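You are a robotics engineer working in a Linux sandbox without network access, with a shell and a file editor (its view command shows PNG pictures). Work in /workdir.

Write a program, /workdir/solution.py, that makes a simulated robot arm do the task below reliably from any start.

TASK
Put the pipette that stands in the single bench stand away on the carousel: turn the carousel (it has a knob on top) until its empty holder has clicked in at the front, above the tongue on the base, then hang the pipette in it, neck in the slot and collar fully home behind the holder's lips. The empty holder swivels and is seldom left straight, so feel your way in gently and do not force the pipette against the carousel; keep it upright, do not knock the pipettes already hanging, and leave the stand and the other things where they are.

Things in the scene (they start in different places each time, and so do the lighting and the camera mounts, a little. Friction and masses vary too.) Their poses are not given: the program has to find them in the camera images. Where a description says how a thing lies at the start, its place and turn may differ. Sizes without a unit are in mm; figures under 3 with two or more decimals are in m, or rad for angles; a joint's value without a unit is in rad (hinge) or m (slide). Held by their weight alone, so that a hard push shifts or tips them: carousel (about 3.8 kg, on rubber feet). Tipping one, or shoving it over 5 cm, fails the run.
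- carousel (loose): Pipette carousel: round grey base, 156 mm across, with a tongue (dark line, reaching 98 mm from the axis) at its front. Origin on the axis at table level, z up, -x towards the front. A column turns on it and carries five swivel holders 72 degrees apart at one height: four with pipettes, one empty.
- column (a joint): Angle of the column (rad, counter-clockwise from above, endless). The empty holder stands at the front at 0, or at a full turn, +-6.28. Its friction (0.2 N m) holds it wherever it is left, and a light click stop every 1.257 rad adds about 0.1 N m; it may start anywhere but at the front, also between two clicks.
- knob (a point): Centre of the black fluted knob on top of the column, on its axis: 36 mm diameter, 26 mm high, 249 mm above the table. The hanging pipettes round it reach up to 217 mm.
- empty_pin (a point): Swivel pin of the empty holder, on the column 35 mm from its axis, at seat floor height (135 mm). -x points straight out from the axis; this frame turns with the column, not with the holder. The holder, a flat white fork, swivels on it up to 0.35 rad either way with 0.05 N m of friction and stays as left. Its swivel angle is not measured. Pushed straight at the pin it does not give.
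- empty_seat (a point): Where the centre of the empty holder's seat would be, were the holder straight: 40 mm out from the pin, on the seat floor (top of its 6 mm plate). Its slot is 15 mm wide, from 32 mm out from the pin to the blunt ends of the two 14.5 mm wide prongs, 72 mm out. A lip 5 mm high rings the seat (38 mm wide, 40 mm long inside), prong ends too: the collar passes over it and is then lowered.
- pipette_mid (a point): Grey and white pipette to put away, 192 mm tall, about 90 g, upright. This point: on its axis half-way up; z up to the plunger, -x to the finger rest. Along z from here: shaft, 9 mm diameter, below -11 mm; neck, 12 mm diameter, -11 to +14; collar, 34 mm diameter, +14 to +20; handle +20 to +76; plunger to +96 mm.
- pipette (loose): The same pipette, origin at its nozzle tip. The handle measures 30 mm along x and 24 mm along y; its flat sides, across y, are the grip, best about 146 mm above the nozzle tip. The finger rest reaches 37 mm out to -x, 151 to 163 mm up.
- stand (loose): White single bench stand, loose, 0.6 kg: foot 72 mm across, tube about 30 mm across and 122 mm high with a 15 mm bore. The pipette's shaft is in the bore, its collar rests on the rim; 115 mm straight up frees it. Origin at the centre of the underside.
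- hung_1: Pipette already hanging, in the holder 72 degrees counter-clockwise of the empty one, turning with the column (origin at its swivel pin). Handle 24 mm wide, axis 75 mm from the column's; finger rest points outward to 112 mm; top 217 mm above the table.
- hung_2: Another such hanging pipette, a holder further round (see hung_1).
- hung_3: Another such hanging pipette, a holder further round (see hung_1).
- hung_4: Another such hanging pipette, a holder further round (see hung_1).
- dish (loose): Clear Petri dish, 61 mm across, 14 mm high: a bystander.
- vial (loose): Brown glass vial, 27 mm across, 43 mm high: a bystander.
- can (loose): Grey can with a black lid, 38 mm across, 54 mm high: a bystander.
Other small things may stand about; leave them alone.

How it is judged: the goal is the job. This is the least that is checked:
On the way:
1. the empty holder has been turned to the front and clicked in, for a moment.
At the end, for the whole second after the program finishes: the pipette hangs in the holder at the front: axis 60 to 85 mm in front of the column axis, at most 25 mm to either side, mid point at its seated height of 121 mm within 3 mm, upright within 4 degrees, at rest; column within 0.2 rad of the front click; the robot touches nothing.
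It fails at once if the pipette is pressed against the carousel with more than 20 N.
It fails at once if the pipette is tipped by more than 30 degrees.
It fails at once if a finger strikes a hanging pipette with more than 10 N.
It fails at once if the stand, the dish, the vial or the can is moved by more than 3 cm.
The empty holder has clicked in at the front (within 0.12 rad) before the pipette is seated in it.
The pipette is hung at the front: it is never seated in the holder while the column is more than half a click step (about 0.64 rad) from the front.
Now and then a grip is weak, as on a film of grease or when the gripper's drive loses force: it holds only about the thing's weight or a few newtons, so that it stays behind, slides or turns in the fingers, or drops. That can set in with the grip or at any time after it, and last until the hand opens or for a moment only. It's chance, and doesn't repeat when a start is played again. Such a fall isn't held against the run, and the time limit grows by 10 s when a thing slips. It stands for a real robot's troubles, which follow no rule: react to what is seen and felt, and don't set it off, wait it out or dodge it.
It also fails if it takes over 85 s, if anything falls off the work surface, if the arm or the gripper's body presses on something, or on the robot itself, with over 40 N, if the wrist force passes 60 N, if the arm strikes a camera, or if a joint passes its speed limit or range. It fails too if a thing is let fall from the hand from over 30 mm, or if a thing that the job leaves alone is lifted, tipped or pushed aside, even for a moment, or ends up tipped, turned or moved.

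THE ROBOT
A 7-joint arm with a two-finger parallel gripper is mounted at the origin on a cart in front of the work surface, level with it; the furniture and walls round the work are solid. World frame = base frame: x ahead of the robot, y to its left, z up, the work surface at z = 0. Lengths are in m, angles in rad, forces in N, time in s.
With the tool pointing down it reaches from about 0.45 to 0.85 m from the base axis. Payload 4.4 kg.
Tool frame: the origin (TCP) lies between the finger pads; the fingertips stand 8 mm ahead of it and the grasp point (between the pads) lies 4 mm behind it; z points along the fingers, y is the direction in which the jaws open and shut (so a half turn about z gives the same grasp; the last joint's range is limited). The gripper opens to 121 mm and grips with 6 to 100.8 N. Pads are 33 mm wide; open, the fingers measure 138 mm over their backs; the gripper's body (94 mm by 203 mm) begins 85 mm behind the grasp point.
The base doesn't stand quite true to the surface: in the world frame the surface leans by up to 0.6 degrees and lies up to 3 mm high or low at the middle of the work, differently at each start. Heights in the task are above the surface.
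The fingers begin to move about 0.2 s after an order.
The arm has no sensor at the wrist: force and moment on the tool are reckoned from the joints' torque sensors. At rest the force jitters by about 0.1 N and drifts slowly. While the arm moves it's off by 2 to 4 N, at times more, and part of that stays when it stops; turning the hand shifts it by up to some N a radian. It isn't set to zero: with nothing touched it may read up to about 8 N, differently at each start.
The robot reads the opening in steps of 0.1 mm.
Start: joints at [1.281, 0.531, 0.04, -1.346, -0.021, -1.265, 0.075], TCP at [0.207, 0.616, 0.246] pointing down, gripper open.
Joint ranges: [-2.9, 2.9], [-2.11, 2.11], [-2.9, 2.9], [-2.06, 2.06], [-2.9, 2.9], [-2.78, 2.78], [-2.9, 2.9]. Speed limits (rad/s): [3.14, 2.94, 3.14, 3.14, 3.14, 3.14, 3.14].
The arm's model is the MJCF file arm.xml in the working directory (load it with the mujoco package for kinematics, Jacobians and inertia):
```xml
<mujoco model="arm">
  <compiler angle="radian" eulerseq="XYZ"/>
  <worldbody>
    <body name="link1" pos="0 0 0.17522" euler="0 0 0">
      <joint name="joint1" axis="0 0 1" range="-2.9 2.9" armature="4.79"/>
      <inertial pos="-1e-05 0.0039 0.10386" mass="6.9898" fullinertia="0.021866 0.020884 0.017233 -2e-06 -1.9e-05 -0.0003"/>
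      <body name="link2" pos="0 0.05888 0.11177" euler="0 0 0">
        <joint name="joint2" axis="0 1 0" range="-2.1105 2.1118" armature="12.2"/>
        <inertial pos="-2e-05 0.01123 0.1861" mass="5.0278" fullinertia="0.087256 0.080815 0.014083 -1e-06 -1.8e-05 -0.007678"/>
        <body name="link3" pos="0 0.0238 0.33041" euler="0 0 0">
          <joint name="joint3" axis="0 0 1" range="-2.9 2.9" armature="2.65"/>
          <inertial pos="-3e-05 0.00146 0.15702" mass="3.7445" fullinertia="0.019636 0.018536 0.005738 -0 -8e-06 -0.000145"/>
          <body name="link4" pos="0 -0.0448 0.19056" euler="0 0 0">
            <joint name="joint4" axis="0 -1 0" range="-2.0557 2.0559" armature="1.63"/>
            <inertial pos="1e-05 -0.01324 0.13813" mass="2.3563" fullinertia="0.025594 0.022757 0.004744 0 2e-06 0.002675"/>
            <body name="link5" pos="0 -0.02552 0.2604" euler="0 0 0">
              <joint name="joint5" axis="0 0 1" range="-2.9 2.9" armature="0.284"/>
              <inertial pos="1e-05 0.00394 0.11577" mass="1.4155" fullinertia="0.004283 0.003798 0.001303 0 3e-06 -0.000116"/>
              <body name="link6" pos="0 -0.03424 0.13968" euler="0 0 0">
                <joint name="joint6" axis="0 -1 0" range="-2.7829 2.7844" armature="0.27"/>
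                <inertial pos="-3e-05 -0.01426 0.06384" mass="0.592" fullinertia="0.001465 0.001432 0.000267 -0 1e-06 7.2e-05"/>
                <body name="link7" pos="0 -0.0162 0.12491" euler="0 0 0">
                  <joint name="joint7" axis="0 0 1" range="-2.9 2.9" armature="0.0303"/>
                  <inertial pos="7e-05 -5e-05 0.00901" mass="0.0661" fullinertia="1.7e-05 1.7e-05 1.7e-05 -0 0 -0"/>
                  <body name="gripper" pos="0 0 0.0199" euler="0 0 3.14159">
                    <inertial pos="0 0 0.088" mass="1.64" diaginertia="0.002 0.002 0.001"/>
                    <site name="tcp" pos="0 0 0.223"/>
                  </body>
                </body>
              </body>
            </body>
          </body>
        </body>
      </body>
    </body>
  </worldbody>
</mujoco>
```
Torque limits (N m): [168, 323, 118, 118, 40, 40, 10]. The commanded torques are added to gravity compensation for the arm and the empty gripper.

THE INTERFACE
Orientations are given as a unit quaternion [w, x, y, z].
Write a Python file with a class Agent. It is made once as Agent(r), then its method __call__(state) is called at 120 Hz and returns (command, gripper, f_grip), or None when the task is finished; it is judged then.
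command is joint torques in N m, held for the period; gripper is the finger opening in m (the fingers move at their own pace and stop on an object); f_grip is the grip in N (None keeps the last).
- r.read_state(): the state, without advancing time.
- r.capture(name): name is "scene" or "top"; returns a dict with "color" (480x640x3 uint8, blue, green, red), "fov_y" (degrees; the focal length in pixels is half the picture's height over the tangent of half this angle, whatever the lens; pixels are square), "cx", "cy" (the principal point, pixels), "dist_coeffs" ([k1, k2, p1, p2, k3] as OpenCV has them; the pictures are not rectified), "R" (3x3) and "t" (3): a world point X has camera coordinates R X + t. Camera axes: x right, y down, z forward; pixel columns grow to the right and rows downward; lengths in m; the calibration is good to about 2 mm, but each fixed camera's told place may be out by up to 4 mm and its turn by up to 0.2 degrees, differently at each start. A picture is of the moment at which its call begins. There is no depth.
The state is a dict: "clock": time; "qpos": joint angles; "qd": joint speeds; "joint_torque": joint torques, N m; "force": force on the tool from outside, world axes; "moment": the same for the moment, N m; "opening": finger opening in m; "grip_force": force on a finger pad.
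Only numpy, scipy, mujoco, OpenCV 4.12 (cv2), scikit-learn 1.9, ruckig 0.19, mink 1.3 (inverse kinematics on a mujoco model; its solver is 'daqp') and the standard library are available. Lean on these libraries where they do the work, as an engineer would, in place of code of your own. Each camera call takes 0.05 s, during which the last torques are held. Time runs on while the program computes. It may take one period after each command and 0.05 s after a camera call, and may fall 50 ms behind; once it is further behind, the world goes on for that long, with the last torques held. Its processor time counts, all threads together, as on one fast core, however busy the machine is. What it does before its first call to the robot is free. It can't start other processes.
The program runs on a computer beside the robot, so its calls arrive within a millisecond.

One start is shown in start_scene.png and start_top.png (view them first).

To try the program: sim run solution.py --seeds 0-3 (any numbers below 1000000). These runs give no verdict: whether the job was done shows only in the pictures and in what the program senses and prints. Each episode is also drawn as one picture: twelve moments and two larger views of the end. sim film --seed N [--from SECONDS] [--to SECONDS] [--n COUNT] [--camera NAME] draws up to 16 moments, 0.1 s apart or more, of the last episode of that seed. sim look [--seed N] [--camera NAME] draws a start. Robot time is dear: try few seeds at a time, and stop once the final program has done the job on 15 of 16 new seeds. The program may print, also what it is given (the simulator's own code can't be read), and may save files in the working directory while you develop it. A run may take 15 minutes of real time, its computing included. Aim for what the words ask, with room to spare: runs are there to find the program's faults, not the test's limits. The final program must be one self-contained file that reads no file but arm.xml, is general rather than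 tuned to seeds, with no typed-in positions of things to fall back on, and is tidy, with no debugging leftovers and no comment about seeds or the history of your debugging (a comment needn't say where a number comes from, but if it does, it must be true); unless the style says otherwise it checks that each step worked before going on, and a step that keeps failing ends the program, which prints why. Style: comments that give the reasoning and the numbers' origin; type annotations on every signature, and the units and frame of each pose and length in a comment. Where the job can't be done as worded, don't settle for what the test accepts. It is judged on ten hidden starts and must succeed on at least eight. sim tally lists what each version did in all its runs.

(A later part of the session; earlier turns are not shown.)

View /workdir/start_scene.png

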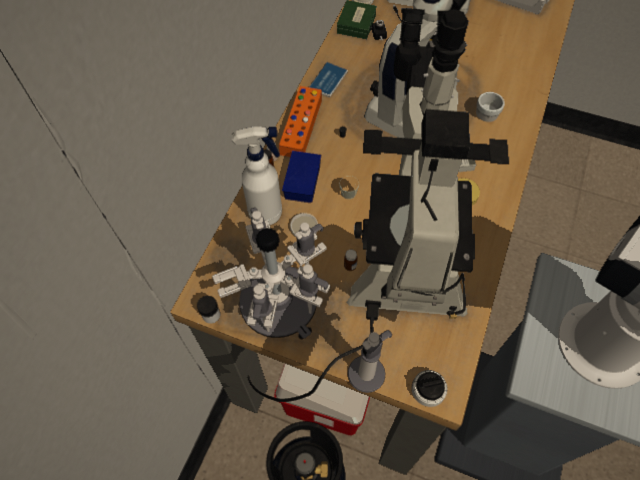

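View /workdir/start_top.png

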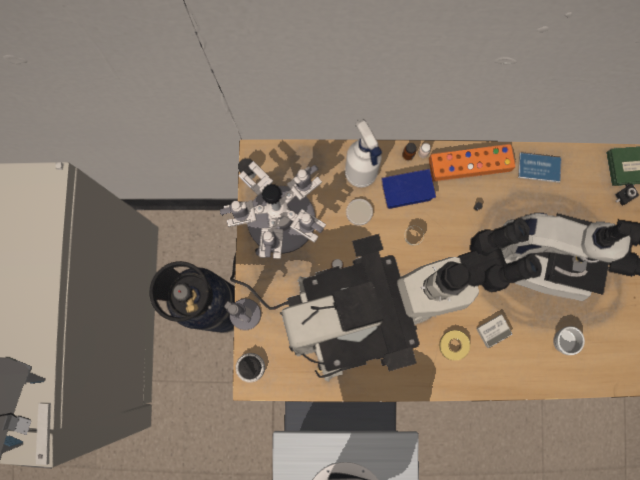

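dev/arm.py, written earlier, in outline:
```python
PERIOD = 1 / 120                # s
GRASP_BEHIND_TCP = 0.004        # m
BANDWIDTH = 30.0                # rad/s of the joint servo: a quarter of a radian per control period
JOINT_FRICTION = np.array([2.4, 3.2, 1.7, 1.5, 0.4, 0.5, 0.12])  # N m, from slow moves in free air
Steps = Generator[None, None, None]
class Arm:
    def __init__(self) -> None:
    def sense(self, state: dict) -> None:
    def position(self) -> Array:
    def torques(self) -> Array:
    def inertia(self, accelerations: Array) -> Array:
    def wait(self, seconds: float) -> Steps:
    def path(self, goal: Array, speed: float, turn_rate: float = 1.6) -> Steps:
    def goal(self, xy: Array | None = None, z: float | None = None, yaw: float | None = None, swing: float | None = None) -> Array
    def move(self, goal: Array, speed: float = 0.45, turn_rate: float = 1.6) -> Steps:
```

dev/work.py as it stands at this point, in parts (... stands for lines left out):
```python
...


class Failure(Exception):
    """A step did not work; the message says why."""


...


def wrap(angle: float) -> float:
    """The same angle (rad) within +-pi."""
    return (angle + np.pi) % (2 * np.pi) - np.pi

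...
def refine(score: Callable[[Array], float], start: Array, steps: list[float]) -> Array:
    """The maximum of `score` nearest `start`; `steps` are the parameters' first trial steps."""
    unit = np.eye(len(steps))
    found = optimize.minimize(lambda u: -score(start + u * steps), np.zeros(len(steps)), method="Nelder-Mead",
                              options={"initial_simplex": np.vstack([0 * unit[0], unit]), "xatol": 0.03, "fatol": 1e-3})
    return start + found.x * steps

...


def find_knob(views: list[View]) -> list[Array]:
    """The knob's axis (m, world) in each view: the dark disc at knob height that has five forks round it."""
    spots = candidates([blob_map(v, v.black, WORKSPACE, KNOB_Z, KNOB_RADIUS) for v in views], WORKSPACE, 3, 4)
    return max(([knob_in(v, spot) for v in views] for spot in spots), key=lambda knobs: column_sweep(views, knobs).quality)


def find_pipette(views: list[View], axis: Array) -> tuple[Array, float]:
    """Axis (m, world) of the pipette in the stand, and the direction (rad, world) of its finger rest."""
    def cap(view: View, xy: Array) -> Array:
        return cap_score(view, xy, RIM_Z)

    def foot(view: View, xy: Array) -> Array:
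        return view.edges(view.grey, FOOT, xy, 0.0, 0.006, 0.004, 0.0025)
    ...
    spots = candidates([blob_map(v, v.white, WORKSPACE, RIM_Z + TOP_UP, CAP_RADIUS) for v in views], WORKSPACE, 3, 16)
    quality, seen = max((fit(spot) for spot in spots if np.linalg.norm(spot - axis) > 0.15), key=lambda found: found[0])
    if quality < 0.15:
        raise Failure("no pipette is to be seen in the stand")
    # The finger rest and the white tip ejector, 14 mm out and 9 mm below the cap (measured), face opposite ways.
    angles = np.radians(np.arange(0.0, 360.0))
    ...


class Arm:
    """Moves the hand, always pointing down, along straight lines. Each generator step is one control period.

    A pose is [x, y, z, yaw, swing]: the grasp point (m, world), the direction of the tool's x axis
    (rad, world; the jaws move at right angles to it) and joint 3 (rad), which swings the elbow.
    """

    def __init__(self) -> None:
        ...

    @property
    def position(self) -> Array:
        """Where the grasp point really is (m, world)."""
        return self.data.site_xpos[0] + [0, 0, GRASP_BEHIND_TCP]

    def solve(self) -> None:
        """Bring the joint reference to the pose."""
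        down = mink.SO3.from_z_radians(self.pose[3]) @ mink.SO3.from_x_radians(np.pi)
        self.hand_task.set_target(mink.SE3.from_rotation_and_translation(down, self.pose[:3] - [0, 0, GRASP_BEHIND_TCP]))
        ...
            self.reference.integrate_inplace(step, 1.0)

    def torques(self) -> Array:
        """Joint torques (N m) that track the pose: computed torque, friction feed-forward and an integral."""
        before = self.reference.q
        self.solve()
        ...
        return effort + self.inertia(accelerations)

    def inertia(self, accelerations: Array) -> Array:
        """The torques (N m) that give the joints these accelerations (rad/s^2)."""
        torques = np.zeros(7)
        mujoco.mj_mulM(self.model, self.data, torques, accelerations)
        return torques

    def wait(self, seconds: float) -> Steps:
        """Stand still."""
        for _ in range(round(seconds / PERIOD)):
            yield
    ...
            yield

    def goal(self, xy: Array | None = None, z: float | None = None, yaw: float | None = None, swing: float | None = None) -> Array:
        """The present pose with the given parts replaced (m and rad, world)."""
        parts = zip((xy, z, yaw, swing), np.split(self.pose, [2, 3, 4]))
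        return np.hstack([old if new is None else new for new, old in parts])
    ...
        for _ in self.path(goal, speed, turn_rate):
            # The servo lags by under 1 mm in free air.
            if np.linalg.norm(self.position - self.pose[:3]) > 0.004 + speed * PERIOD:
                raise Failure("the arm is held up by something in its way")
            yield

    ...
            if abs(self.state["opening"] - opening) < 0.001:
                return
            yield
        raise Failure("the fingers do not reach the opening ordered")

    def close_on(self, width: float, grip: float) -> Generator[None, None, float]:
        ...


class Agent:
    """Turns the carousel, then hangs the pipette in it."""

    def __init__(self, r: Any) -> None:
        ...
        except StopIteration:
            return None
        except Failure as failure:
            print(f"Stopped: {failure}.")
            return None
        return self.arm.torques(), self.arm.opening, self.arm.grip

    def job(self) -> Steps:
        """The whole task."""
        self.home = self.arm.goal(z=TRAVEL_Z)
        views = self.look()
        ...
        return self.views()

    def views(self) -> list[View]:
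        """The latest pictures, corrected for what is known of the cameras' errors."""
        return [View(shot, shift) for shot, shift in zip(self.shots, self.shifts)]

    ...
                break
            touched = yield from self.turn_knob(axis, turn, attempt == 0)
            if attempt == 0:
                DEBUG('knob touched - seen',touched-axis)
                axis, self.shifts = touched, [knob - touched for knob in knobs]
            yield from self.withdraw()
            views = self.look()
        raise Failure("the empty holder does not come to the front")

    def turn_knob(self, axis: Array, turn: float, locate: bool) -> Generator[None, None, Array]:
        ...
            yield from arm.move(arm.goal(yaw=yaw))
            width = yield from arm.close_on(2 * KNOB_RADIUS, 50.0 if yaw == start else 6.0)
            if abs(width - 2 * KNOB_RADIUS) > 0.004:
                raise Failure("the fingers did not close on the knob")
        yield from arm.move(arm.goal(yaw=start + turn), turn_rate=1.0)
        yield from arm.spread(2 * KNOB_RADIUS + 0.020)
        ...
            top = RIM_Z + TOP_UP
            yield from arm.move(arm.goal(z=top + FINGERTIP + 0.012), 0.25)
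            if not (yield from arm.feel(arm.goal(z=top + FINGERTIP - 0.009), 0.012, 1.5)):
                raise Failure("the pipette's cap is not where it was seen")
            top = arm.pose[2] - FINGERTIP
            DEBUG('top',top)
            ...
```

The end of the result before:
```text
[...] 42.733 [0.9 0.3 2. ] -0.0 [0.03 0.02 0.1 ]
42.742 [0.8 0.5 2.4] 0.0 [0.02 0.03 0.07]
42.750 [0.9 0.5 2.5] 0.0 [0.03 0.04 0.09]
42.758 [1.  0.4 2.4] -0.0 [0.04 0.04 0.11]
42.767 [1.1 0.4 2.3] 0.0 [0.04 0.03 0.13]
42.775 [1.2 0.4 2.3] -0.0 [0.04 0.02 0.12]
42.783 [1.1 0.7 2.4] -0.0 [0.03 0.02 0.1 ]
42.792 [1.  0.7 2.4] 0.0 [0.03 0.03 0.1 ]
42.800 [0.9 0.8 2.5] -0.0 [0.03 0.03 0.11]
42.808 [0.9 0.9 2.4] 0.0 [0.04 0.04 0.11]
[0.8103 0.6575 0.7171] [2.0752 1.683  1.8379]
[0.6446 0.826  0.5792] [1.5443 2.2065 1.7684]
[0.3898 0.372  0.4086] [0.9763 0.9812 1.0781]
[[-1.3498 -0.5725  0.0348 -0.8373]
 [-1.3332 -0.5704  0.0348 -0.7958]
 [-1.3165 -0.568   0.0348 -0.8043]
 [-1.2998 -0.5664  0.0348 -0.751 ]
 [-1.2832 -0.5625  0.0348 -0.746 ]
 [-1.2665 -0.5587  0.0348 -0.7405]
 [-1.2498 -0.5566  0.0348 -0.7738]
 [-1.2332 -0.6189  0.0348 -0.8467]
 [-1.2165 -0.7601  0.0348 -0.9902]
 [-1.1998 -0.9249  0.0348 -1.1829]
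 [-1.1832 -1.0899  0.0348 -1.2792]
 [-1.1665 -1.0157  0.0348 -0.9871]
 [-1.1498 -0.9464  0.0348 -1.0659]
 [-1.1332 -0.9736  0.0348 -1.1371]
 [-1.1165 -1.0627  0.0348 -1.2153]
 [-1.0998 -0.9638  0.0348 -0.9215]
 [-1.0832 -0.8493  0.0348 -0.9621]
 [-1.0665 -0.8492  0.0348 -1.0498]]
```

```bash
cd /workdir/dev; cat > work.py <<'E'
"""Put the pipette that stands in the bench stand away on the carousel.

1. Find the carousel in both cameras, centre the hand on its knob by touch, and turn the empty holder
   to the front. The knob's felt place also corrects each camera's calibration to about a millimetre.
2. Turn the pipette in its stand by the cap, so that the hand can take the handle clear of the microscope.
3. Lower the shaft through the holder's slot from above (3 mm of play a side, twice the neck's), steer
   the holder straight with it, feel for the slot's end, and lower the collar behind the lips.
4. Let go, withdraw and look.

Lengths are in m, angles in rad and forces in N. "World" is the robot's base frame; directions are
counter-clockwise from its x axis. Numbers marked "measured" were read off camera pictures or sensor
logs; the other dimensions of the things are from the task description.
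"""
from __future__ import annotations

from collections.abc import Callable, Generator
from dataclasses import dataclass
from typing import Any

import cv2
import mink
import mujoco
import numpy as np
import ruckig
from scipy import ndimage, optimize

Array = np.ndarray
Steps = Generator[None, None, None]  # an action; each step of it is one control period

# ---------------------------------------------------------------- geometry
CLICK = 2 * np.pi / 5            # rad between holders
KNOB_RADIUS, KNOB_Z = 0.018, 0.249  # m; its centre above the table
PIN_OUT = 0.035                  # m from the column's axis to a holder's swivel pin
SEAT_OUT = 0.040                 # m out from the pin: the centre of the seat,
SLOT_END = 0.032                 # the closed end of the slot,
PRONG_END = 0.072                # the blunt ends of the prongs,
FORK_BACK = 0.0125               # and the back of the plate (measured)
SLOT_HALF, FORK_HALF = 0.0075, 0.022  # m, half widths
SEAT_Z, LIP_Z = 0.135, 0.140     # m above the table: seat floor and top of the lip
MAX_SWIVEL = 0.35                # rad
TONGUE_Z = 0.012                 # m above the table (judged from the pictures)
RIM_Z, FOOT_RADIUS = 0.122, 0.036  # m: the stand's rim above the table, and its foot
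# m along the pipette from the underside of its collar, the face that it rests on.
GRIP_UP, REST_UP, TOP_UP, TIP_DOWN = 0.036, 0.053, 0.082, 0.110
SHAFT_RADIUS, NECK_RADIUS, HANDLE_WIDTH = 0.0045, 0.006, 0.024  # m
CAP_WIDTH = 0.016                # m across the plunger's white cap (measured)


class Failure(Exception):
    """A step did not work; the message says why."""


def heading(angle: float | Array) -> Array:
    """Level unit vectors (..., 2) in the directions `angle` (rad, world)."""
    return np.stack([np.cos(angle), np.sin(angle)], -1)


def wrap(angle: float | Array) -> float | Array:
    """The same angle (rad) within +-pi."""
    return (angle + np.pi) % (2 * np.pi) - np.pi


def place(local: Array, origin: Array, angle: float | Array) -> Array:
    """Points (n, 2) of a frame at `origin` (..., 2) turned by `angle` (...), in the world (..., n, 2); m, rad."""
    angle = np.asarray(angle)[..., None]
    return origin[..., None, :] + local[:, :1] * heading(angle) + local[:, 1:] * heading(angle + np.pi / 2)


def grid(centre: Array, half: float, step: float) -> Array:
    """A square of points (n, n, 2) reaching `half` either way from `centre`; m, world."""
    line = np.arange(-half, half + step / 2, step)
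    return centre + np.stack(np.meshgrid(line, line, indexing="ij"), -1)


# ---------------------------------------------------------------- vision
@dataclass(frozen=True)
class Outline:
    """Level edges of a part: points (n, 2) and outward normals (n, 2); m, in the part's frame."""
    points: Array
    normals: Array

    def __add__(self, other: Outline) -> Outline:
        return Outline(np.vstack([self.points, other.points]), np.vstack([self.normals, other.normals]))


def circle(radius: float, count: int) -> Outline:
    """A circle of `radius` (m) round the part's origin."""
    normals = heading(np.linspace(0, 2 * np.pi, count, endpoint=False))
    return Outline(radius * normals, normals)


def edge_pair(start: tuple[float, float], end: tuple[float, float], normal: tuple[float, float]) -> Outline:
    """A straight edge (m, part's frame) and its mirror image in y, sampled every 2 mm, which is about a pixel."""
    points = np.linspace(start, end, round(np.hypot(*np.subtract(end, start)) / 0.002) + 1)
    normals = np.tile(normal, (len(points), 1))
    return Outline(points, normals) + Outline(points * [1, -1], normals * [1, -1])


# A fork's frame has its origin at the pin and x outward. Corners, which blur, are left out.
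FORK = (edge_pair((FORK_BACK + 0.002, FORK_HALF), (PRONG_END - 0.002, FORK_HALF), (0, 1))
        + edge_pair((PRONG_END, SLOT_HALF + 0.002), (PRONG_END, FORK_HALF - 0.002), (1, 0))
        + edge_pair((FORK_BACK, 0.010), (FORK_BACK, FORK_HALF - 0.002), (-1, 0)))
SLOT = (edge_pair((SLOT_END + 0.002, SLOT_HALF), (PRONG_END - 0.002, SLOT_HALF), (0, -1))
        + edge_pair((SLOT_END, 0.001), (SLOT_END, 0.005), (1, 0)))
# These point along x from the axis of the pipette and of the carousel; their widths are measured.
FINGER_REST = edge_pair((0.018, 0.006), (0.034, 0.006), (0, 1))
TONGUE = edge_pair((0.084, 0.012), (0.096, 0.012), (0, 1)) + edge_pair((0.100, 0.001), (0.100, 0.007), (1, 0))
TONGUE_LINE = edge_pair((0.080, 0.0015), (0.094, 0.0015), (0, 1))
# The cap's rounded rim and the knob's flutes make each look 1 mm less in radius (measured).
CAP, KNOB = circle(CAP_WIDTH / 2 - 0.001, 24), circle(KNOB_RADIUS - 0.001, 48)
FOOT = circle(FOOT_RADIUS, 48)
PIN_BOSS, EJECTOR = circle(0.0075, 16), circle(0.005, 12)  # both measured

CAMERAS = ("scene", "top")
WORKSPACE = grid(np.array([0.55, 0.0]), 0.4, 0.003)  # m, world: the bench in front of the arm, all searched
PLAIN = 0.25  # edge score above which a part counts as seen: parts that are there score 0.3 to 0.6, others under 0.15


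class View:
    """One camera's picture, looked up by place in the world."""

    def __init__(self, shot: dict, shift: Array) -> None:
        """`shift` (m, world x and y) is where this camera shows a thing, less where the thing is."""
        self.rotation, self.translation = shot["R"], shot["t"] + shot["R"] @ np.r_[shift, 0]
        self.eye = -self.rotation.T @ self.translation  # m, world
        self.focal = shot["color"].shape[0] / 2 / np.tan(np.radians(shot["fov_y"]) / 2)  # pixels
        self.principal, self.distortion = np.array([shot["cx"], shot["cy"]]), shot["dist_coeffs"]
        blue, green, red = cv2.split(cv2.GaussianBlur(shot["color"].astype(np.float32), (0, 0), 0.6))
        # Each image is high on the parts that it is named for. The orange bench has little blue, so blue
        # tells white parts from it; `grey` is a ratio of colours, so it takes no notice of shadows.
        self.white = blue / np.percentile(blue, 99.5)
        self.black = -np.log(np.maximum(red, blue) + 10) / 3
        self.grey = 2 * (blue - red) / (blue + green + red + 15)

    def sample(self, image: Array, xy: Array, z: float | Array) -> Array:
        """Values of `image` at the points `xy` (..., 2) and heights `z` (...); m, world."""
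        # OpenCV's lens model, written out because cv2.projectPoints also works out Jacobians, which is slow.
        camera = xy @ self.rotation[:, :2].T + np.asarray(z)[..., None] * self.rotation[:, 2] + self.translation
        x, y = camera[..., 0] / camera[..., 2], camera[..., 1] / camera[..., 2]
        k1, k2, p1, p2, k3 = self.distortion
        r2 = x * x + y * y
        radial = 1 + r2 * (k1 + r2 * (k2 + r2 * k3))
        column = (x * radial + 2 * p1 * x * y + p2 * (r2 + 2 * x * x)) * self.focal + self.principal[0]
        row = (y * radial + 2 * p2 * x * y + p1 * (r2 + 2 * y * y)) * self.focal + self.principal[1]
        return ndimage.map_coordinates(image, [row, column], order=1, mode="nearest")

    def edges(self, image: Array, outline: Outline, origin: Array, angle: float | Array, z: float,
              depth: float = 0.0, reach: float = 0.0015) -> Array:
        """Edge score: how much higher `image` is at `reach` (m) inside the outline than outside it.

        The part lies at `origin` (..., 2) and `angle` (...) with its top at `z` (m, rad, world). Where
        a side faces the camera, the edge seen is `depth` (m) further down that side.
        """
        points, normals = place(outline.points, origin, angle), place(outline.normals, np.zeros(2), angle)
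        height = z - depth * (np.sum((self.eye[:2] - points) * normals, -1) > 0)
        step = (self.sample(image, points - reach * normals, height)
                - self.sample(image, points + reach * normals, height))
        # The root keeps a few strong edges from outvoting many faint ones.
        return np.mean(step / np.sqrt(np.abs(step) + 0.05), -1)

    def blobs(self, image: Array, z: float, radius: float) -> Array:
        """Response over WORKSPACE to a disc of `radius` at height `z` (m, world): a difference of Gaussians."""
        level = self.sample(image, WORKSPACE, z)
        sigma = 0.55 * radius / (WORKSPACE[1, 0, 0] - WORKSPACE[0, 0, 0])
        return cv2.GaussianBlur(level, (0, 0), sigma) - cv2.GaussianBlur(level, (0, 0), 1.8 * sigma)


def candidates(blobs: list[Array], count: int) -> Array:
    """The `count` best places (m, world) at which both cameras see a blob, so that it is at the height assumed."""
    # Their calibrations can put the cameras' peaks some 10 mm apart: allow 3 cells either way.
    joint = ndimage.gaussian_filter(np.min([ndimage.maximum_filter(b, 7) for b in blobs], 0), 3)
    peaks = joint == ndimage.maximum_filter(joint, 13)
    return WORKSPACE[peaks][np.argsort(-joint[peaks])[:count]]


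def best_spot(score: Callable[[Array], Array], near: Array, half: float) -> Array:
    """The point (m, world) within about `half` (m) of `near` that scores best."""
    points = grid(near, half, 0.0015).reshape(-1, 2)
    start = points[np.argmax(score(points))]
    simplex = start + 0.001 * np.array([[0, 0], [1, 0], [0, 1]])
    return optimize.minimize(lambda xy: -score(xy), start, method="Nelder-Mead",
                             options={"initial_simplex": simplex, "xatol": 3e-5, "fatol": 1e-3}).x


def knob_in(view: View, near: Array) -> Array:
    """The knob's axis (m, world) as this view shows it. Its rounded rims leave 18 mm of straight side (measured)."""
    return best_spot(lambda xy: view.edges(view.black, KNOB, xy, 0.0, KNOB_Z + 0.009, 0.018, 0.002), near, 0.012)


def cap_score(view: View, xy: Array, collar_z: float) -> Array:
    """Fit of the cap of an upright pipette whose collar rests at `xy` (..., 2) and `collar_z`; m, world."""
    return view.edges(view.white, CAP, xy, 0.0, collar_z + TOP_UP, 0.003)


def plate_score(view: View, pin: Array, fork: Array) -> Array:
    """Fit of the outer edges of a holder that points from `pin` (m, world) in the direction `fork` (rad, world)."""
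    return view.edges(view.white, FORK, pin, fork, LIP_Z - 0.001, 0.003)


@dataclass(frozen=True)
class Column:
    """The carousel's column and its five holders, as seen."""
    axis: Array     # m, world
    pins: Array     # rad, world: directions of the pins from the axis
    forks: Array    # rad, world: directions of the forks from their pins
    filled: Array   # edge score of a pipette's cap over each seat
    quality: float  # edge score of the whole


def sweep_column(views: list[View], axes: list[Array]) -> Column:
    """The column to the nearest 3 degrees, given its axis (m, world) in each view."""
    per_click = 24
    pins, swivels = np.meshgrid(np.arange(5 * per_click) * CLICK / per_click,
                                np.linspace(-MAX_SWIVEL, MAX_SWIVEL, 13), indexing="ij")
    forks, spokes = pins + swivels, PIN_OUT * heading(pins)
    plates = np.mean([plate_score(v, a + spokes, forks) for v, a in zip(views, axes)], 0)
    caps = np.mean([cap_score(v, a + spokes + SEAT_OUT * heading(forks), SEAT_Z) for v, a in zip(views, axes)], 0)
    fit = plates + caps.clip(0) / 2
    total = fit.max(1).reshape(5, per_click).mean(0)
    rows = np.argmax(total) + per_click * np.arange(5)
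    best = rows, fit[rows].argmax(1)
    return Column(np.mean(axes, 0), pins[best], forks[best], caps[best], total.max())


def refine_column(view: View, axis: Array, rough: Column) -> Array:
    """Axis (2; m), pin directions (5) and fork directions (5; rad), all in the world, that fit one view best.

    Every fork gets its own angle, as the full holders are up to 0.13 rad off straight too (measured).
    """
    full = rough.filled > PLAIN

    def unpack(u: Array) -> list[Array]:  # one unit of u moves an edge by about a millimetre
        return [axis + 0.001 * u[:2], rough.pins + 0.02 * u[2], rough.forks + 0.03 * u[3:]]

    def cost(u: Array) -> float:
        centre, directions, forks = unpack(u)
        pins = centre + PIN_OUT * heading(directions)
        inner = np.where(full, cap_score(view, pins + SEAT_OUT * heading(forks), SEAT_Z) / 2,
                         view.edges(view.white, SLOT, pins, forks, SEAT_Z, 0.002))
        bosses = view.edges(view.white, PIN_BOSS, pins, 0.0, LIP_Z + 0.001, 0.002)
        return -np.sum(plate_score(view, pins, forks) + inner + bosses / 2)

    found = optimize.minimize(cost, np.zeros(8), method="L-BFGS-B", options={"eps": 0.05, "ftol": 1e-4, "maxfun": 250})
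    return np.hstack(unpack(found.x))


def find_knob(views: list[View]) -> list[Array]:
    """The knob's axis (m, world) in each view: the dark disc at knob height that has five forks round it."""
    spots = candidates([view.blobs(view.black, KNOB_Z, KNOB_RADIUS) for view in views], 5)
    return max(([knob_in(view, spot) for view in views] for spot in spots),
               key=lambda knobs: sweep_column(views, knobs).quality)


def find_column(views: list[View], near: Array) -> Column:
    """The column whose knob is near `near` (m, world)."""
    knobs = [knob_in(view, near) for view in views]
    rough = sweep_column(views, knobs)
    if rough.quality < PLAIN:
        raise Failure("the carousel is not to be seen")
    # The top camera counts double: it looks down more steeply, so errors of height trouble it less.
    fit = np.average([refine_column(view, knob, rough) for view, knob in zip(views, knobs)], 0, (1, 2))
    return Column(*np.split(fit, [2, 7]), rough.filled, rough.quality)


def find_front(view: View, axis: Array) -> float:
    """Direction (rad, world) of the tongue from `axis` (m, world), on the side of the base that no holder hides."""
    towards = view.eye[:2] - axis
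    angles = np.arctan2(towards[1], towards[0]) + np.radians(np.arange(-75, 75.1, 0.5))
    score = (view.edges(view.grey, TONGUE, axis, angles, TONGUE_Z, 0.006, 0.005)
             + view.edges(view.black, TONGUE_LINE, axis, angles, TONGUE_Z, 0.0, 0.002) / 2)
    if score.max() < 1.5 * PLAIN:
        raise Failure("the tongue on the carousel's base is not to be seen")
    return float(angles[score.argmax()])


def find_pipette(views: list[View], carousel: Array) -> tuple[Array, float]:
    """Axis (m, world) of the pipette in the stand, and the direction (rad, world) of its finger rest.

    It is the white cap with a stand's foot under it, away from the `carousel` (m, world).
    """
    def parts(view: View, xy: Array) -> Array:
        return np.array([cap_score(view, xy, RIM_Z), view.edges(view.grey, FOOT, xy, 0.0, 0.006, 0.004, 0.0025)])

    spots = candidates([view.blobs(view.white, RIM_Z + TOP_UP, CAP_WIDTH / 2) for view in views], 16)
    fits = [[best_spot(lambda xy: parts(view, xy).sum(0), spot, 0.012) for view in views]
            for spot in spots if np.linalg.norm(spot - carousel) > 0.15]
    scores = [np.mean([parts(view, xy) for view, xy in zip(views, fit)], 0).min() for fit in fits]
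    if max(scores, default=0.0) < 0.7 * PLAIN:  # the foot overhangs the bench, so part of its edge is lost
        raise Failure("no pipette is to be seen in the stand")
    seen = fits[np.argmax(scores)]
    # Only the scene camera has the grey finger rest against the bench. Both see the white tip ejector,
    # which is opposite it, 14 mm off the axis and 9 mm below the top (measured).
    angles = np.radians(np.arange(360.0))
    score = 2 * views[0].edges(views[0].grey, FINGER_REST, seen[0], angles, RIM_Z + REST_UP, 0.006, 0.002)
    for view, xy in zip(views, seen):
        score += view.edges(view.white, EJECTOR, xy - 0.014 * heading(angles), 0.0, RIM_Z + TOP_UP - 0.009)
    return np.mean(seen, 0), float(angles[score.argmax()])


def find_hung(views: list[View], seat: Array) -> Array:
    """How far (m, world x and y) the cap of the pipette at `seat` (m, world) is from straight above it."""
    def score(xy: Array) -> Array:
        return np.mean([cap_score(view, xy, SEAT_Z) for view in views], 0)

    cap = best_spot(score, seat, 0.021)
    DEBUG('hung', cap - seat, score(cap))
    if score(cap) < PLAIN:
        raise Failure("no pipette is to be seen in the front holder")
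    return cap - seat


# ---------------------------------------------------------------- arm
PERIOD = 1 / 120                 # s
GRASP_BEHIND_TCP = 0.004         # m
FINGERTIP = 0.012                # m below the grasp point
BANDWIDTH = 30.0                 # rad/s, of the joint servo: a quarter of a radian per control period
JOINT_FRICTION = np.array([2.4, 3.2, 1.7, 1.5, 0.4, 0.5, 0.12])  # N m, measured in slow free moves
# Meeting a hard stop from above gives about 0.7 N per mm/s (measured), so these make 6 N and 11 N.
TOUCH_SPEED, CAREFUL_SPEED = 0.008, 0.015  # m/s: where a contact is expected, and where there might be one


class Arm:
    """Moves the hand, always pointing down, along straight lines.

    A pose is [x, y, z, yaw, swing]: the grasp point (m, world), the direction of the tool's x axis
    (rad, world; the jaws move at right angles to it) and joint 3 (rad), which swings the elbow.
    """

    def __init__(self) -> None:
        self.model = mujoco.MjModel.from_xml_path("arm.xml")
        self.model.jnt_range[:] += [0.03, -0.03]  # rad kept clear of the joint stops
        self.data = mujoco.MjData(self.model)
        self.reference = mink.Configuration(self.model)
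        self.hand_task = mink.FrameTask("tcp", "site", position_cost=1.0, orientation_cost=0.3)
        self.swing_task = mink.PostureTask(self.model, cost=[0, 0, 0.02, 0, 0, 0, 0])
        self.limits = [mink.ConfigurationLimit(self.model)]
        self.speeds, self.integral = np.zeros(7), np.zeros(7)  # rad/s of the reference; N m
        self.state: dict = {}
        self.pose = np.zeros(5)
        self.power = 0.0                       # W that the servo spends on friction and contacts
        self.opening, self.grip = 0.121, 20.0  # m and N, as ordered

    def sense(self, state: dict) -> None:
        """Take in a new state; the first one also sets the pose."""
        self.data.qpos[:] = state["qpos"]
        mujoco.mj_forward(self.model, self.data)
        if not self.state:
            self.reference.update(state["qpos"])
            x_axis = self.data.site_xmat[0][::3]
            self.pose = np.r_[self.position, np.arctan2(x_axis[1], x_axis[0]), state["qpos"][2]]
            self.solve()
        self.state = state

    @property
    def position(self) -> Array:
        """Where the grasp point really is (m, world)."""
        return self.data.site_xpos[0] + [0, 0, GRASP_BEHIND_TCP]

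    def solve(self) -> None:
        """Bring the joint reference to the pose."""
        down = mink.SO3.from_z_radians(self.pose[3]) @ mink.SO3.from_x_radians(np.pi)
        tcp = self.pose[:3] - [0, 0, GRASP_BEHIND_TCP]
        self.hand_task.set_target(mink.SE3.from_rotation_and_translation(down, tcp))
        self.swing_task.set_target(np.eye(7)[2] * self.pose[4])
        for _ in range(2):
            step = mink.solve_ik(self.reference, [self.hand_task, self.swing_task], 1.0, "daqp", 1e-8,
                                 limits=self.limits)
            self.reference.integrate_inplace(step, 1.0)

    def inertia(self, accelerations: Array) -> Array:
        """The torques (N m) that give the joints these accelerations (rad/s^2)."""
        torques = np.zeros(7)
        mujoco.mj_mulM(self.model, self.data, torques, accelerations)
        return torques

    def torques(self) -> Array:
        """Joint torques (N m) that track the pose: computed torque, friction feed-forward and an integral."""
        before = self.reference.q
        self.solve()
        speeds = (self.reference.q - before) / PERIOD
        accelerations, self.speeds = (speeds - self.speeds) / PERIOD, speeds
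        error = self.reference.q - self.state["qpos"]
        # A joint meant to stand still lets its integral fade, or it would wind up against a thing in the hand.
        moving = np.abs(speeds) > 2e-4
        self.integral += PERIOD * np.where(moving, self.inertia(6 * BANDWIDTH ** 2 * error), -4 * self.integral)
        effort = (self.inertia(BANDWIDTH ** 2 * error + 1.8 * BANDWIDTH * (speeds - self.state["qd"]))
                  + self.integral + JOINT_FRICTION * np.tanh(speeds / 0.002))
        self.power = float(effort @ speeds)
        return effort + self.inertia(accelerations)

    def goal(self, xy: Array | None = None, z: float | None = None, yaw: float | None = None,
             swing: float | None = None) -> Array:
        """The present pose with the given parts replaced (m and rad, world)."""
        parts = zip((xy, z, yaw, swing), np.split(self.pose, [2, 3, 4]))
        return np.hstack([old if new is None else new for new, old in parts])

    def wait(self, seconds: float) -> Steps:
        """Stand still."""
        for _ in range(round(seconds / PERIOD)):
            yield

    def path(self, goal: Array, speed: float, pace: float = 1.0) -> Steps:
        """Follow a jerk-limited line to the pose `goal` at up to `speed` (m/s); `pace` scales the other limits."""
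        order, trajectory = ruckig.InputParameter(5), ruckig.Trajectory(5)
        order.current_position, order.target_position = self.pose.tolist(), goal.tolist()
        line = np.abs(goal[:3] - self.pose[:3]) + 1e-9
        order.max_velocity = [speed * line.max() / np.linalg.norm(line)] * 3 + [1.6 * pace, 0.8]
        order.max_acceleration = [pace] * 3 + [4.0 * pace, 2.0]
        order.max_jerk = [6.0 * pace] * 3 + [25.0 * pace, 12.0]
        order.synchronization = ruckig.Synchronization.Phase
        ruckig.Ruckig(5).calculate(order, trajectory)
        for tick in range(int(trajectory.duration / PERIOD) + 1):
            self.pose = np.array(trajectory.at_time(min((tick + 1) * PERIOD, trajectory.duration))[0])
            yield

    def move(self, goal: Array, speed: float = 0.45, pace: float = 1.0) -> Steps:
        """Go to the pose `goal` at up to `speed` (m/s), through what should be free space."""
        for _ in self.path(goal, speed, pace):
            # In free air the hand is one period, and under 1 mm more, behind the pose (measured).
            if np.linalg.norm(self.position - self.pose[:3]) > 0.003 + speed * PERIOD:
                raise Failure("the arm is held up by something in its way")
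            yield

    def feel(self, goal: Array, speed: float, limit: float = 1.8) -> Generator[None, None, bool]:
        """Move slowly (m/s) towards the pose `goal`; stop and return True on meeting `limit` newtons.

        The force reading wanders by 2 to 4 N in motion, so it only serves to catch hard knocks. At a steady
        speed, the servo's power over that speed is joint friction, which is steady, plus the force against it.
        """
        direction = (goal[:3] - self.pose[:3]) / np.linalg.norm(goal[:3] - self.pose[:3])
        friction, drags, pushes = np.inf, [], []
        for _ in self.path(goal, speed):
            yield
            drags.append(self.power / speed)
            pushes.append(-self.state["force"] @ direction)
            if len(drags) >= 36 and np.linalg.norm(goal[:3] - self.pose[:3]) > 0.1 * speed:  # speed is steady
                friction = min(friction, np.mean(drags[-18:]))
            if np.mean(drags[-5:]) > friction + limit or pushes[-1] > min(pushes[-24:]) + 5.0:
                self.pose[:3] = self.position
                self.solve()  # here, so that the servo does not take the step back for a speed
                self.speeds[:] = 0.0
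                yield from self.wait(0.1)
                return True
        return False

    def spread(self, opening: float) -> Steps:
        """Bring the fingers to `opening` (m), letting go of whatever they hold."""
        self.opening = opening
        for _ in self.wait(2.0):
            if abs(self.state["opening"] - opening) < 0.0005:
                return
            yield
        raise Failure("the fingers do not reach the opening ordered")

    def close_on(self, width: float, grip: float) -> Generator[None, None, float]:
        """Grip a standing thing of `width` (m) with `grip` (N), without shoving it; return the opening (m).

        The jaws creep in while the arm is still, when the force reading is good to 0.1 N. If one finger
        touches first, the thing's middle is half its width from that finger, and the hand goes there.
        """
        jaw = heading(self.pose[3] + np.pi / 2)
        yield from self.wait(0.15)
        self.grip, pushes = 6.0, []
        while self.opening > width - 0.004:
            self.opening -= 0.012 * PERIOD
            pushes.append(self.state["force"][:2] @ jaw)
            push = np.mean(pushes[-3:]) - np.mean(pushes[-48:][:20])  # against a moment ago, as the reading drifts
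            if len(pushes) > 24 and abs(push) > 0.6:
                offset = np.sign(push) * max(self.state["opening"] - width, 0.0) / 2
                DEBUG('touch', push, self.state['opening'], offset)
                yield from self.path(self.goal(xy=self.position[:2] + offset * jaw), 0.03)
                break
            yield
        self.opening = 0.0
        yield from self.wait(0.35)  # the fingers start 0.2 s after an order
        self.grip = grip
        yield from self.wait(0.25)
        DEBUG('closed', self.state['opening'], self.state['grip_force'], self.state["force"][:2] @ jaw - np.mean(pushes[:20]))
        return self.state["opening"]


# ---------------------------------------------------------------- task
TRAVEL_Z = 0.34                  # m, world: grasp height at which a held pipette's tip is 54 mm above the holders
WORK_SWING = -0.7                # rad: elbow out to the left, away from the microscope; it also reaches closer in
HANDLE_GRIP, KNOB_GRIP = 40.0, 50.0  # N; the column's 0.3 N m takes about 8 N of friction at each pad
MAX_SLIDE = 0.038                # m that the handle can slide down before it leaves the fingertips
GENTLE = 0.5                     # pace of moves with a thing in the hand
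# The microscope's pillar is only 90 to 110 mm from the pipette (measured), and the hand reaches 101 mm along
# its jaws. With the jaws within 30 degrees of the pillar's face, it reaches under 80 mm towards it.
PILLAR_FACE, SIDE_ON = np.radians(14), np.radians(30)  # rad, world (measured); rad
ATTEMPTS = 3


class Agent:
    """Turns the carousel, then hangs the pipette in it."""

    def __init__(self, r: Any) -> None:
        self.robot, self.arm = r, Arm()
        self.shots: list[dict] = []
        self.shifts = [np.zeros(2), np.zeros(2)]  # m, world: each camera's error, see View
        self.home = np.zeros(5)   # pose at which the arm hides nothing from the cameras
        self.knob = np.zeros(2)   # m, world
        self.pin = np.zeros(2)    # m, world: swivel pin of the holder at the front
        self.front = 0.0          # rad, world: direction of the tongue
        self.fork = 0.0           # rad, world: direction of that holder from its pin
        self.table_z = 0.0        # m, world: the table's height, felt at the stand
        self.steps = self.job()

    def __call__(self, state: dict) -> tuple[Array, float, float] | None:
        self.arm.sense(state)
        try:
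            next(self.steps)
        except StopIteration:
            print("Done: the pipette hangs at the front of the carousel.")
            return None
        except Failure as failure:
            print(f"Stopped: {failure}.")
            return None
        return self.arm.torques(), self.arm.opening, self.arm.grip

    def job(self) -> Steps:
        """The whole task."""
        self.home = self.arm.goal(z=TRAVEL_Z)
        yield from self.turn_to_front()
        yield from self.fetch()
        yield from self.enter_slot()
        yield from self.hang()

    def look(self) -> None:
        """Take fresh pictures. The arm must be at rest, as its torques are held while they are worked on."""
        self.shots = [self.robot.capture(name) for name in CAMERAS]

    def views(self) -> list[View]:
        """The latest pictures, corrected for what is known of the cameras' errors."""
        return [View(shot, shift) for shot, shift in zip(self.shots, self.shifts)]

    def withdraw_and_look(self) -> Steps:
        """Go straight up, then out of the cameras' way, and take pictures."""
        yield from self.arm.move(self.arm.goal(z=TRAVEL_Z), 0.25)
        yield from self.arm.move(self.home)
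        yield from self.arm.wait(0.15)
        self.look()

    # ------------------------------------------------------------ the carousel
    def turn_to_front(self) -> Steps:
        """Turn the column until the cameras see the empty holder over the tongue."""
        self.look()
        seen = find_knob(self.views())
        self.knob = np.mean(seen, 0)
        self.shifts = [knob - self.knob for knob in seen]
        turn = self.survey()
        for attempt in range(ATTEMPTS):
            yield from self.turn_knob(turn, locate=attempt == 0)
            DEBUG('knob touched - seen', self.knob - np.mean(seen, 0))
            self.shifts = [knob - self.knob for knob in seen]
            yield from self.withdraw_and_look()
            turn = self.survey()
            if abs(turn) < 0.05:  # rad; the click is 0.12 either way
                return
        raise Failure("the empty holder does not come to the front")

    def survey(self) -> float:
        """Note where the front and the empty holder are; return the turn (rad) that brings them together."""
        views = self.views()
        column = find_column(views, self.knob)
        if np.sum(column.filled < PLAIN) != 1:
            raise Failure("the carousel does not show exactly one empty holder")
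        empty = column.filled.argmin()
        self.pin, self.fork = column.axis + PIN_OUT * heading(column.pins[empty]), column.forks[empty]
        self.front = find_front(views[0], column.axis)
        DEBUG('column', column.axis, 'front', self.front, 'turn', wrap(self.front - column.pins[empty]), 'swivel', column.forks[empty] - column.pins[empty], column.filled)
        return wrap(self.front - column.pins[empty])

    def turn_knob(self, turn: float, locate: bool) -> Steps:
        """Turn the knob by `turn` (rad) in one grip.

        About 10 N sideways at the knob would tip the carousel, so the hand must be on its axis. A grip
        centres it along the jaws only; to `locate` the knob, a light grip at right angles comes first.
        """
        arm, start = self.arm, -turn / 2  # the last joint is near mid range at yaw 0
        grips = [(start + np.pi / 2 * np.sign(self.home[3] - start), 6.0)] if locate else []
        grips.append((start, KNOB_GRIP))
        clear = 2 * (KNOB_RADIUS + 0.009)  # m; the cameras can be 9 mm out
        arm.opening = clear
        yield from arm.move(arm.goal(z=TRAVEL_Z))
        yield from arm.move(arm.goal(self.knob, yaw=grips[0][0], swing=WORK_SWING))
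        yield from arm.move(arm.goal(z=KNOB_Z + 0.002), 0.15)  # fingertips 22 mm above the hanging pipettes
        for yaw, grip in grips:
            yield from arm.spread(clear)
            yield from arm.move(arm.goal(yaw=yaw))
            if abs((yield from arm.close_on(2 * KNOB_RADIUS, grip)) - 2 * KNOB_RADIUS) > 0.004:
                raise Failure("the fingers did not close on the knob")
        self.knob = arm.pose[:2].copy()
        yield from arm.move(arm.goal(yaw=start + turn), pace=GENTLE)
        yield from arm.spread(clear)

    # ------------------------------------------------------------ the stand
    def fetch(self) -> Steps:
        """Get the pipette out of its stand, held by the flat sides of its handle."""
        for attempt in range(ATTEMPTS):
            if attempt:
                yield from self.withdraw_and_look()
            xy, rest = find_pipette(self.views(), self.knob)
            DEBUG('pipette', xy, np.degrees(rest))
            yield from self.turn_side_on(xy, rest + np.pi)
            if (yield from self.lift_out()):
                return
        raise Failure("the pipette could not be lifted out of the stand")

    def turn_side_on(self, xy: Array, yaw: float) -> Steps:
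        """Turn the pipette at `xy` (m, world), its x axis at `yaw` (rad, world), so that its grip clears the pillar.

        The round cap can be gripped at any angle. The hand ends open round it, lined up with the handle.
        """
        arm = self.arm
        askew = wrap(2 * (yaw + np.pi / 2 - PILLAR_FACE)) / 2
        turn = np.clip(askew, -SIDE_ON, SIDE_ON) - askew
        yaw = wrap(yaw + turn)
        side_on = PILLAR_FACE + np.sign(wrap(yaw - PILLAR_FACE)) * np.pi / 2
        # The cap stands only 9 mm above the ejector, so its height is felt first, with the fingers shut.
        on_cap = RIM_Z + TOP_UP + FINGERTIP
        arm.opening = 0.0
        yield from arm.move(arm.goal(xy, yaw=side_on - turn / 2, swing=WORK_SWING))
        yield from arm.move(arm.goal(z=on_cap + 0.010), 0.25)
        if not (yield from arm.feel(arm.goal(z=on_cap - 0.009), TOUCH_SPEED)):
            raise Failure("the pipette's cap is not where it was seen")
        self.table_z = arm.pose[2] - on_cap
        DEBUG('table', self.table_z)
        yield from arm.move(arm.goal(z=self.table_z + on_cap + 0.002))
        yield from arm.spread(CAP_WIDTH + 0.010)
        yield from arm.move(arm.goal(z=self.table_z + on_cap - 0.007))
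        if abs((yield from arm.close_on(CAP_WIDTH, 12.0)) - CAP_WIDTH) > 0.004:
            raise Failure("the fingers did not close on the pipette's cap")
        yield from arm.move(arm.goal(yaw=side_on + turn / 2), pace=GENTLE)
        yield from arm.spread(HANDLE_WIDTH + 0.018)
        yield from arm.move(arm.goal(yaw=yaw))

    def lift_out(self) -> Generator[None, None, bool]:
        """Grip the handle and lift it, again if it slips. False if the handle is not as expected; the hand is then open."""
        arm, collar = self.arm, self.table_z + RIM_Z
        for _ in range(ATTEMPTS):
            # If the pipette has not turned with the hand, a finger lands on its handle or its finger rest.
            yield from arm.move(arm.goal(z=collar + TOP_UP + FINGERTIP - 0.012), 0.25)
            if (yield from arm.feel(arm.goal(z=collar + REST_UP + FINGERTIP - 0.004), CAREFUL_SPEED)):
                return False
            yield from arm.move(arm.goal(z=collar + GRIP_UP), 0.06)
            yield from arm.close_on(HANDLE_WIDTH, HANDLE_GRIP)
            if not self.has_handle():
                yield from arm.spread(HANDLE_WIDTH + 0.018)
                return False
            if self.grips_firmly():
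                yield from arm.move(arm.goal(z=TRAVEL_Z), 0.15, GENTLE)
                DEBUG('lifted', arm.state['opening'], arm.state['grip_force'])
                if self.has_handle() and self.grips_firmly():
                    return True
                print("The grip failed over the stand; gripping again.")
                if arm.state["opening"] > CAP_WIDTH / 2:  # still held, if badly: set it down before letting go
                    yield from arm.move(arm.goal(z=collar + GRIP_UP + TIP_DOWN + MAX_SLIDE), 0.1, GENTLE)
                    yield from arm.feel(arm.goal(z=collar + GRIP_UP), 2 * CAREFUL_SPEED)
            yield from arm.spread(HANDLE_WIDTH + 0.018)
        return False

    def has_handle(self) -> bool:
        """Whether the pads are on the handle's flat sides; 3 degrees askew would open them by 1.5 mm."""
        return abs(self.arm.state["opening"] - HANDLE_WIDTH) < 0.0015

    def grips_firmly(self) -> bool:
        """Whether the gripper's drive delivers the force ordered, more or less."""
        return self.arm.state["grip_force"] > self.arm.grip / 2

    # ------------------------------------------------------------ the holder
    def along_slot(self, out: float, aside: float = 0.0) -> Array:
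        """The point (m, world) `out` from the pin along the holder and `aside` to its left (m)."""
        return self.pin + out * heading(self.fork) + aside * heading(self.fork + np.pi / 2)

    def enter_slot(self) -> Steps:
        """Lower the shaft into the slot, then use it to turn the holder straight and centre it."""
        arm = self.arm
        tip_on_lip = self.table_z + LIP_Z + TIP_DOWN + GRIP_UP
        # Where the tip lands on the fork, try further out (a tilt in the fingers), then to either side.
        for out, aside in ((0.046, 0.0), (0.056, 0.0), (0.050, 0.004), (0.050, -0.004)):
            yield from arm.move(arm.goal(self.along_slot(out, aside), yaw=wrap(self.fork + np.pi)), 0.25, GENTLE)
            if not self.has_handle():
                raise Failure("the pipette slipped out of the fingers on the way to the carousel")
            yield from arm.move(arm.goal(z=min(arm.pose[2], tip_on_lip + MAX_SLIDE)), 0.1, GENTLE)
            if not (yield from arm.feel(arm.goal(z=tip_on_lip - 0.011), CAREFUL_SPEED)):
                break
            DEBUG('tip hit', arm.pose[2] - tip_on_lip)
            yield from arm.move(arm.goal(z=arm.pose[2] + 0.012), 0.05, GENTLE)
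        else:
            raise Failure("the pipette's tip does not find the holder's slot")
        self.fork += aside / out
        # 40 mm in, the thin shaft is what is in the slot, however far the handle may have slid.
        yield from arm.move(arm.goal(z=tip_on_lip - 0.040), 0.05, GENTLE)
        # The holder follows about 1 N. Pushed by the shaft, its slot's side is a known play away from the
        # shaft's middle; so coming back by that play centres the shaft, whatever the cameras' error was.
        swivel = wrap(self.fork - self.front)
        side = -1.0 if swivel > 0 else 1.0
        self.fork += side * max(abs(swivel), 0.06)  # rad; 0.06 is enough to be sure of touching
        out += 0.043 - 0.046  # from 43 mm out, a pipette that drops still lands behind the lips
        pushing = self.along_slot(out, side * (SLOT_HALF - SHAFT_RADIUS))
        yield from arm.move(arm.goal(pushing, yaw=wrap(self.fork + np.pi)), 0.02, GENTLE)
        yield from arm.move(arm.goal(self.along_slot(out)), 0.02, GENTLE)

    def seat(self) -> Steps:
        """With the shaft in the slot, bring the collar home behind the lips."""
        arm = self.arm
        seated = self.table_z + SEAT_Z + GRIP_UP
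        over_lip = LIP_Z - SEAT_Z + 0.004  # m; the table's lean alone can be 2 mm between stand and holder
        if arm.pose[2] > seated + over_lip + 0.001:
            if (yield from arm.feel(arm.goal(z=seated + over_lip), CAREFUL_SPEED)):
                DEBUG('landed early', arm.pose[2] - seated)
                # The pipette has slid down in the fingers, and its collar is down already.
                yield from arm.move(arm.goal(z=arm.pose[2] + over_lip), 0.03, GENTLE)
        # The neck meets the slot's end 2 mm past the seat's centre; the collar has 3 mm of room either way.
        at_end = SLOT_END + NECK_RADIUS
        met = yield from arm.feel(arm.goal(self.along_slot(at_end - 0.005)), 0.006, 1.2)
        DEBUG('end', met, (arm.pose[:2] - self.pin) @ heading(self.fork))
        middle = arm.pose[:2] + (SEAT_OUT - at_end) * heading(self.fork) if met else self.along_slot(SEAT_OUT)
        yield from arm.move(arm.goal(middle), 0.02, GENTLE)
        # A weak grip lets the fingers slide on instead of stopping them; the collar is down either way.
        met = yield from arm.feel(arm.goal(z=seated - 0.005), TOUCH_SPEED)
        DEBUG('seat', met, arm.pose[2] - seated, arm.state['opening'], arm.state['grip_force'])

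    def hang(self) -> Steps:
        """Seat the pipette, let go and look; take it and seat it again if it is not upright on the seat."""
        arm, seated = self.arm, self.table_z + SEAT_Z + GRIP_UP
        for attempt in range(ATTEMPTS):
            yield from self.seat()
            yield from arm.spread(HANDLE_WIDTH + 0.018)
            yield from self.withdraw_and_look()
            views = self.views()
            column = find_column(views, self.knob)
            holder = np.abs(wrap(column.pins - self.front)).argmin()
            DEBUG('final', wrap(column.pins[holder] - self.front), wrap(column.forks[holder] - self.fork), column.filled)
            if abs(wrap(column.pins[holder] - self.front)) > 0.12:
                raise Failure("the column has been turned away from the front")
            # Seated, the axis is within 3.5 mm of the seat's centre. A collar left on a lip leans by
            # 8 degrees or more, which takes the cap over 11 mm aside.
            offset = find_hung(views, self.along_slot(SEAT_OUT))
            if np.linalg.norm(offset) < 0.0055:
                return
            if attempt < ATTEMPTS - 1:
                print("The pipette is not home in the holder; seating it again.")
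                yield from self.regrip(self.along_slot(SEAT_OUT) + offset / 2, seated)
        raise Failure("the pipette does not sit upright in the holder")

    def regrip(self, xy: Array, z: float) -> Steps:
        """Take the pipette in the holder by its handle at `xy` and `z` (m, world), and raise it over the lips."""
        arm = self.arm
        yield from arm.move(arm.goal(xy, yaw=wrap(self.fork + np.pi), swing=WORK_SWING))
        yield from arm.move(arm.goal(z=z + TOP_UP - GRIP_UP + FINGERTIP + 0.010), 0.25)
        if (yield from arm.feel(arm.goal(z=z + 0.004), CAREFUL_SPEED)):
            raise Failure("the fingers do not get past the pipette in the holder")
        yield from arm.close_on(HANDLE_WIDTH, HANDLE_GRIP)
        yield from arm.move(arm.goal(z=z + 0.009), 0.02, GENTLE)
E
cat work.py dbg_tail.py > run.py; cd ..; sim run dev/run.py --seeds 1-4
```

```text
seed 1: ran (62.18 s, 1.72 s of it while the program computed)
  peaks (forces smoothed over 0.04 s; joint_speed as a share of its limit): {'wrist_N': 5.99, 'joint_speed': 0.66}
  printed:
    0.0 column [0.652  0.1301] front 2.9035 turn -2.4636 swivel 0.1965 [0.4884 0.4358 0.426  0.4268 0.0682]
    6.0 touch 0.7155 0.0414 0.0027
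    6.9 closed 0.0353 6.0001 0.0031
    10.5 touch -0.6028 0.0389 -0.0015
    11.3 closed 0.0346 49.9998 -3.3956
    15.4 knob touched - seen [ 0.0005 -0.0031]
    18.4 column [0.6526 0.127 ] front 2.9126 turn 0.0008 swivel 0.1952 [ 0.4709  0.4493 -0.013   0.4215  0.4669]
    18.4 pipette [0.3808 0.2136] 206.0
    22.6 table 0.0013
    25.6 closed 0.0162 11.9993 -0.2187
    33.9 closed 0.0239 14.7285 0.3281
    39.7 closed 0.0239 39.9417 0.0116
    41.4 lifted 0.0239 39.9395
    55.0 end True 0.0378
    56.7 seat True -0.0014 0.0239 39.9334
    60.3 final -0.0002 -0.0114 [0.475  0.4523 0.4106 0.425  0.4709]
    60.3 hung [ 0. -0.] 0.4453
    Done: the pipette hangs at the front of the carousel.
    key 10980b
seed 2: ran (56.0 s, 1.72 s of it while the program computed)
  peaks (forces smoothed over 0.04 s; joint_speed as a share of its limit): {'wrist_N': 5.03, 'joint_speed': 0.51}
  printed:
    0.0 column [0.6503 0.1264] front 2.5178 turn -2.8735 swivel 0.1292 [0.4455 0.4717 0.2969 0.4455 0.0435]
    6.0 touch -0.6422 0.0426 -0.0033
    6.8 closed 0.0355 6.0 -2.1142
    10.7 touch 0.7508 0.036 0.0
    11.4 closed 0.0346 50.0001 -0.2978
    16.0 knob touched - seen [-0.0005 -0.0032]
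    19.2 column [0.6498 0.1231] front 2.5177 turn -0.011 swivel 0.1059 [ 0.4166  0.4699 -0.0406  0.3716  0.4238]
    19.2 pipette [0.3925 0.2191] 163.0
    24.0 table 0.0002
    27.0 closed 0.0162 12.0028 -0.6762
    34.8 closed 0.0239 39.99 -0.3042
    36.4 lifted 0.0239 39.9897
    49.2 end True 0.038
    50.6 seat True 0.0002 0.0239 39.992
    54.1 final 0.0155 -0.0381 [0.4471 0.4742 0.3977 0.3734 0.4132]
    54.1 hung [ 0.0005 -0.0001] 0.3929
    Done: the pipette hangs at the front of the carousel.
    key f5b90f
seed 3: ran (56.82 s, 1.52 s of it while the program computed)
  peaks (forces smoothed over 0.04 s; joint_speed as a share of its limit): {'wrist_N': 5.07, 'joint_speed': 0.51}
  printed:
    0.0 column [0.5988 0.1188] front 2.7347 turn -2.8769 swivel 0.0637 [0.463  0.4559 0.4301 0.4532 0.0845]
    6.2 touch 0.6326 0.0377 0.0008
    7.0 closed 0.0354 5.997 1.3036
    10.7 touch 0.9959 0.0375 0.0007
    11.5 closed 0.0346 49.9893 1.9385
    16.1 knob touched - seen [-0.0005  0.0012]
    19.3 column [0.5985 0.12  ] front 2.735 turn -0.0092 swivel 0.0544 [ 0.4681  0.473  -0.0373  0.4368  0.4869]
    19.3 pipette [0.368  0.2131] 193.0
    24.4 table -0.004
    27.4 closed 0.0162 11.9997 -0.2449
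    35.9 closed 0.0239 39.899 0.0612
    37.6 lifted 0.0239 39.8964
    50.2 end True 0.038
    51.5 seat True 0.0017 0.0239 39.8969
    55.0 final 0.0103 0.0069 [0.4698 0.4712 0.4115 0.4368 0.4888]
    55.0 hung [-0.0012  0.0002] 0.4187
    Done: the pipette hangs at the front of the carousel.
    key 104f97
seed 4: ran (55.93 s, 1.46 s of it while the program computed)
  peaks (forces smoothed over 0.04 s; joint_speed as a share of its limit): {'wrist_N': 5.6, 'joint_speed': 0.51}
  printed:
    0.0 column [0.6133 0.1013] front 2.5294 turn -2.857 swivel 0.1953 [0.4502 0.4536 0.4196 0.4014 0.08  ]
    6.2 touch 0.7325 0.0382 0.0011
    7.0 closed 0.0355 6.0 -2.3384
    10.7 touch -0.7573 0.0384 -0.0012
    11.5 closed 0.0346 50.0001 -0.5954
    16.1 knob touched - seen [0.0015 0.0012]
    19.2 column [0.6148 0.1025] front 2.5381 turn 0.0173 swivel 0.2125 [0.4531 0.4694 0.0158 0.3859 0.4672]
    19.2 pipette [0.392  0.2134] 192.0
    23.4 table 0.0036
    26.4 closed 0.0162 12.0012 0.4137
    34.9 closed 0.0239 39.9544 -0.2878
    36.6 lifted 0.0239 39.9531
    49.0 end True 0.0391
    50.6 seat True -0.0006 0.0239 39.9554
    54.1 final -0.0185 0.0152 [0.454  0.4699 0.3959 0.3875 0.468 ]
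    54.1 hung [0.0004 0.0001] 0.407
    Done: the pipette hangs at the front of the carousel.
    key b214ab
seed 1 drawn, picture: /workdir/pics/film_19_1.png
seed 2 drawn, picture: /workdir/pics/film_19_2.png
seed 3 drawn, picture: /workdir/pics/film_19_3.png
seed 4 drawn, picture: /workdir/pics/film_19_4.png
4 run
```

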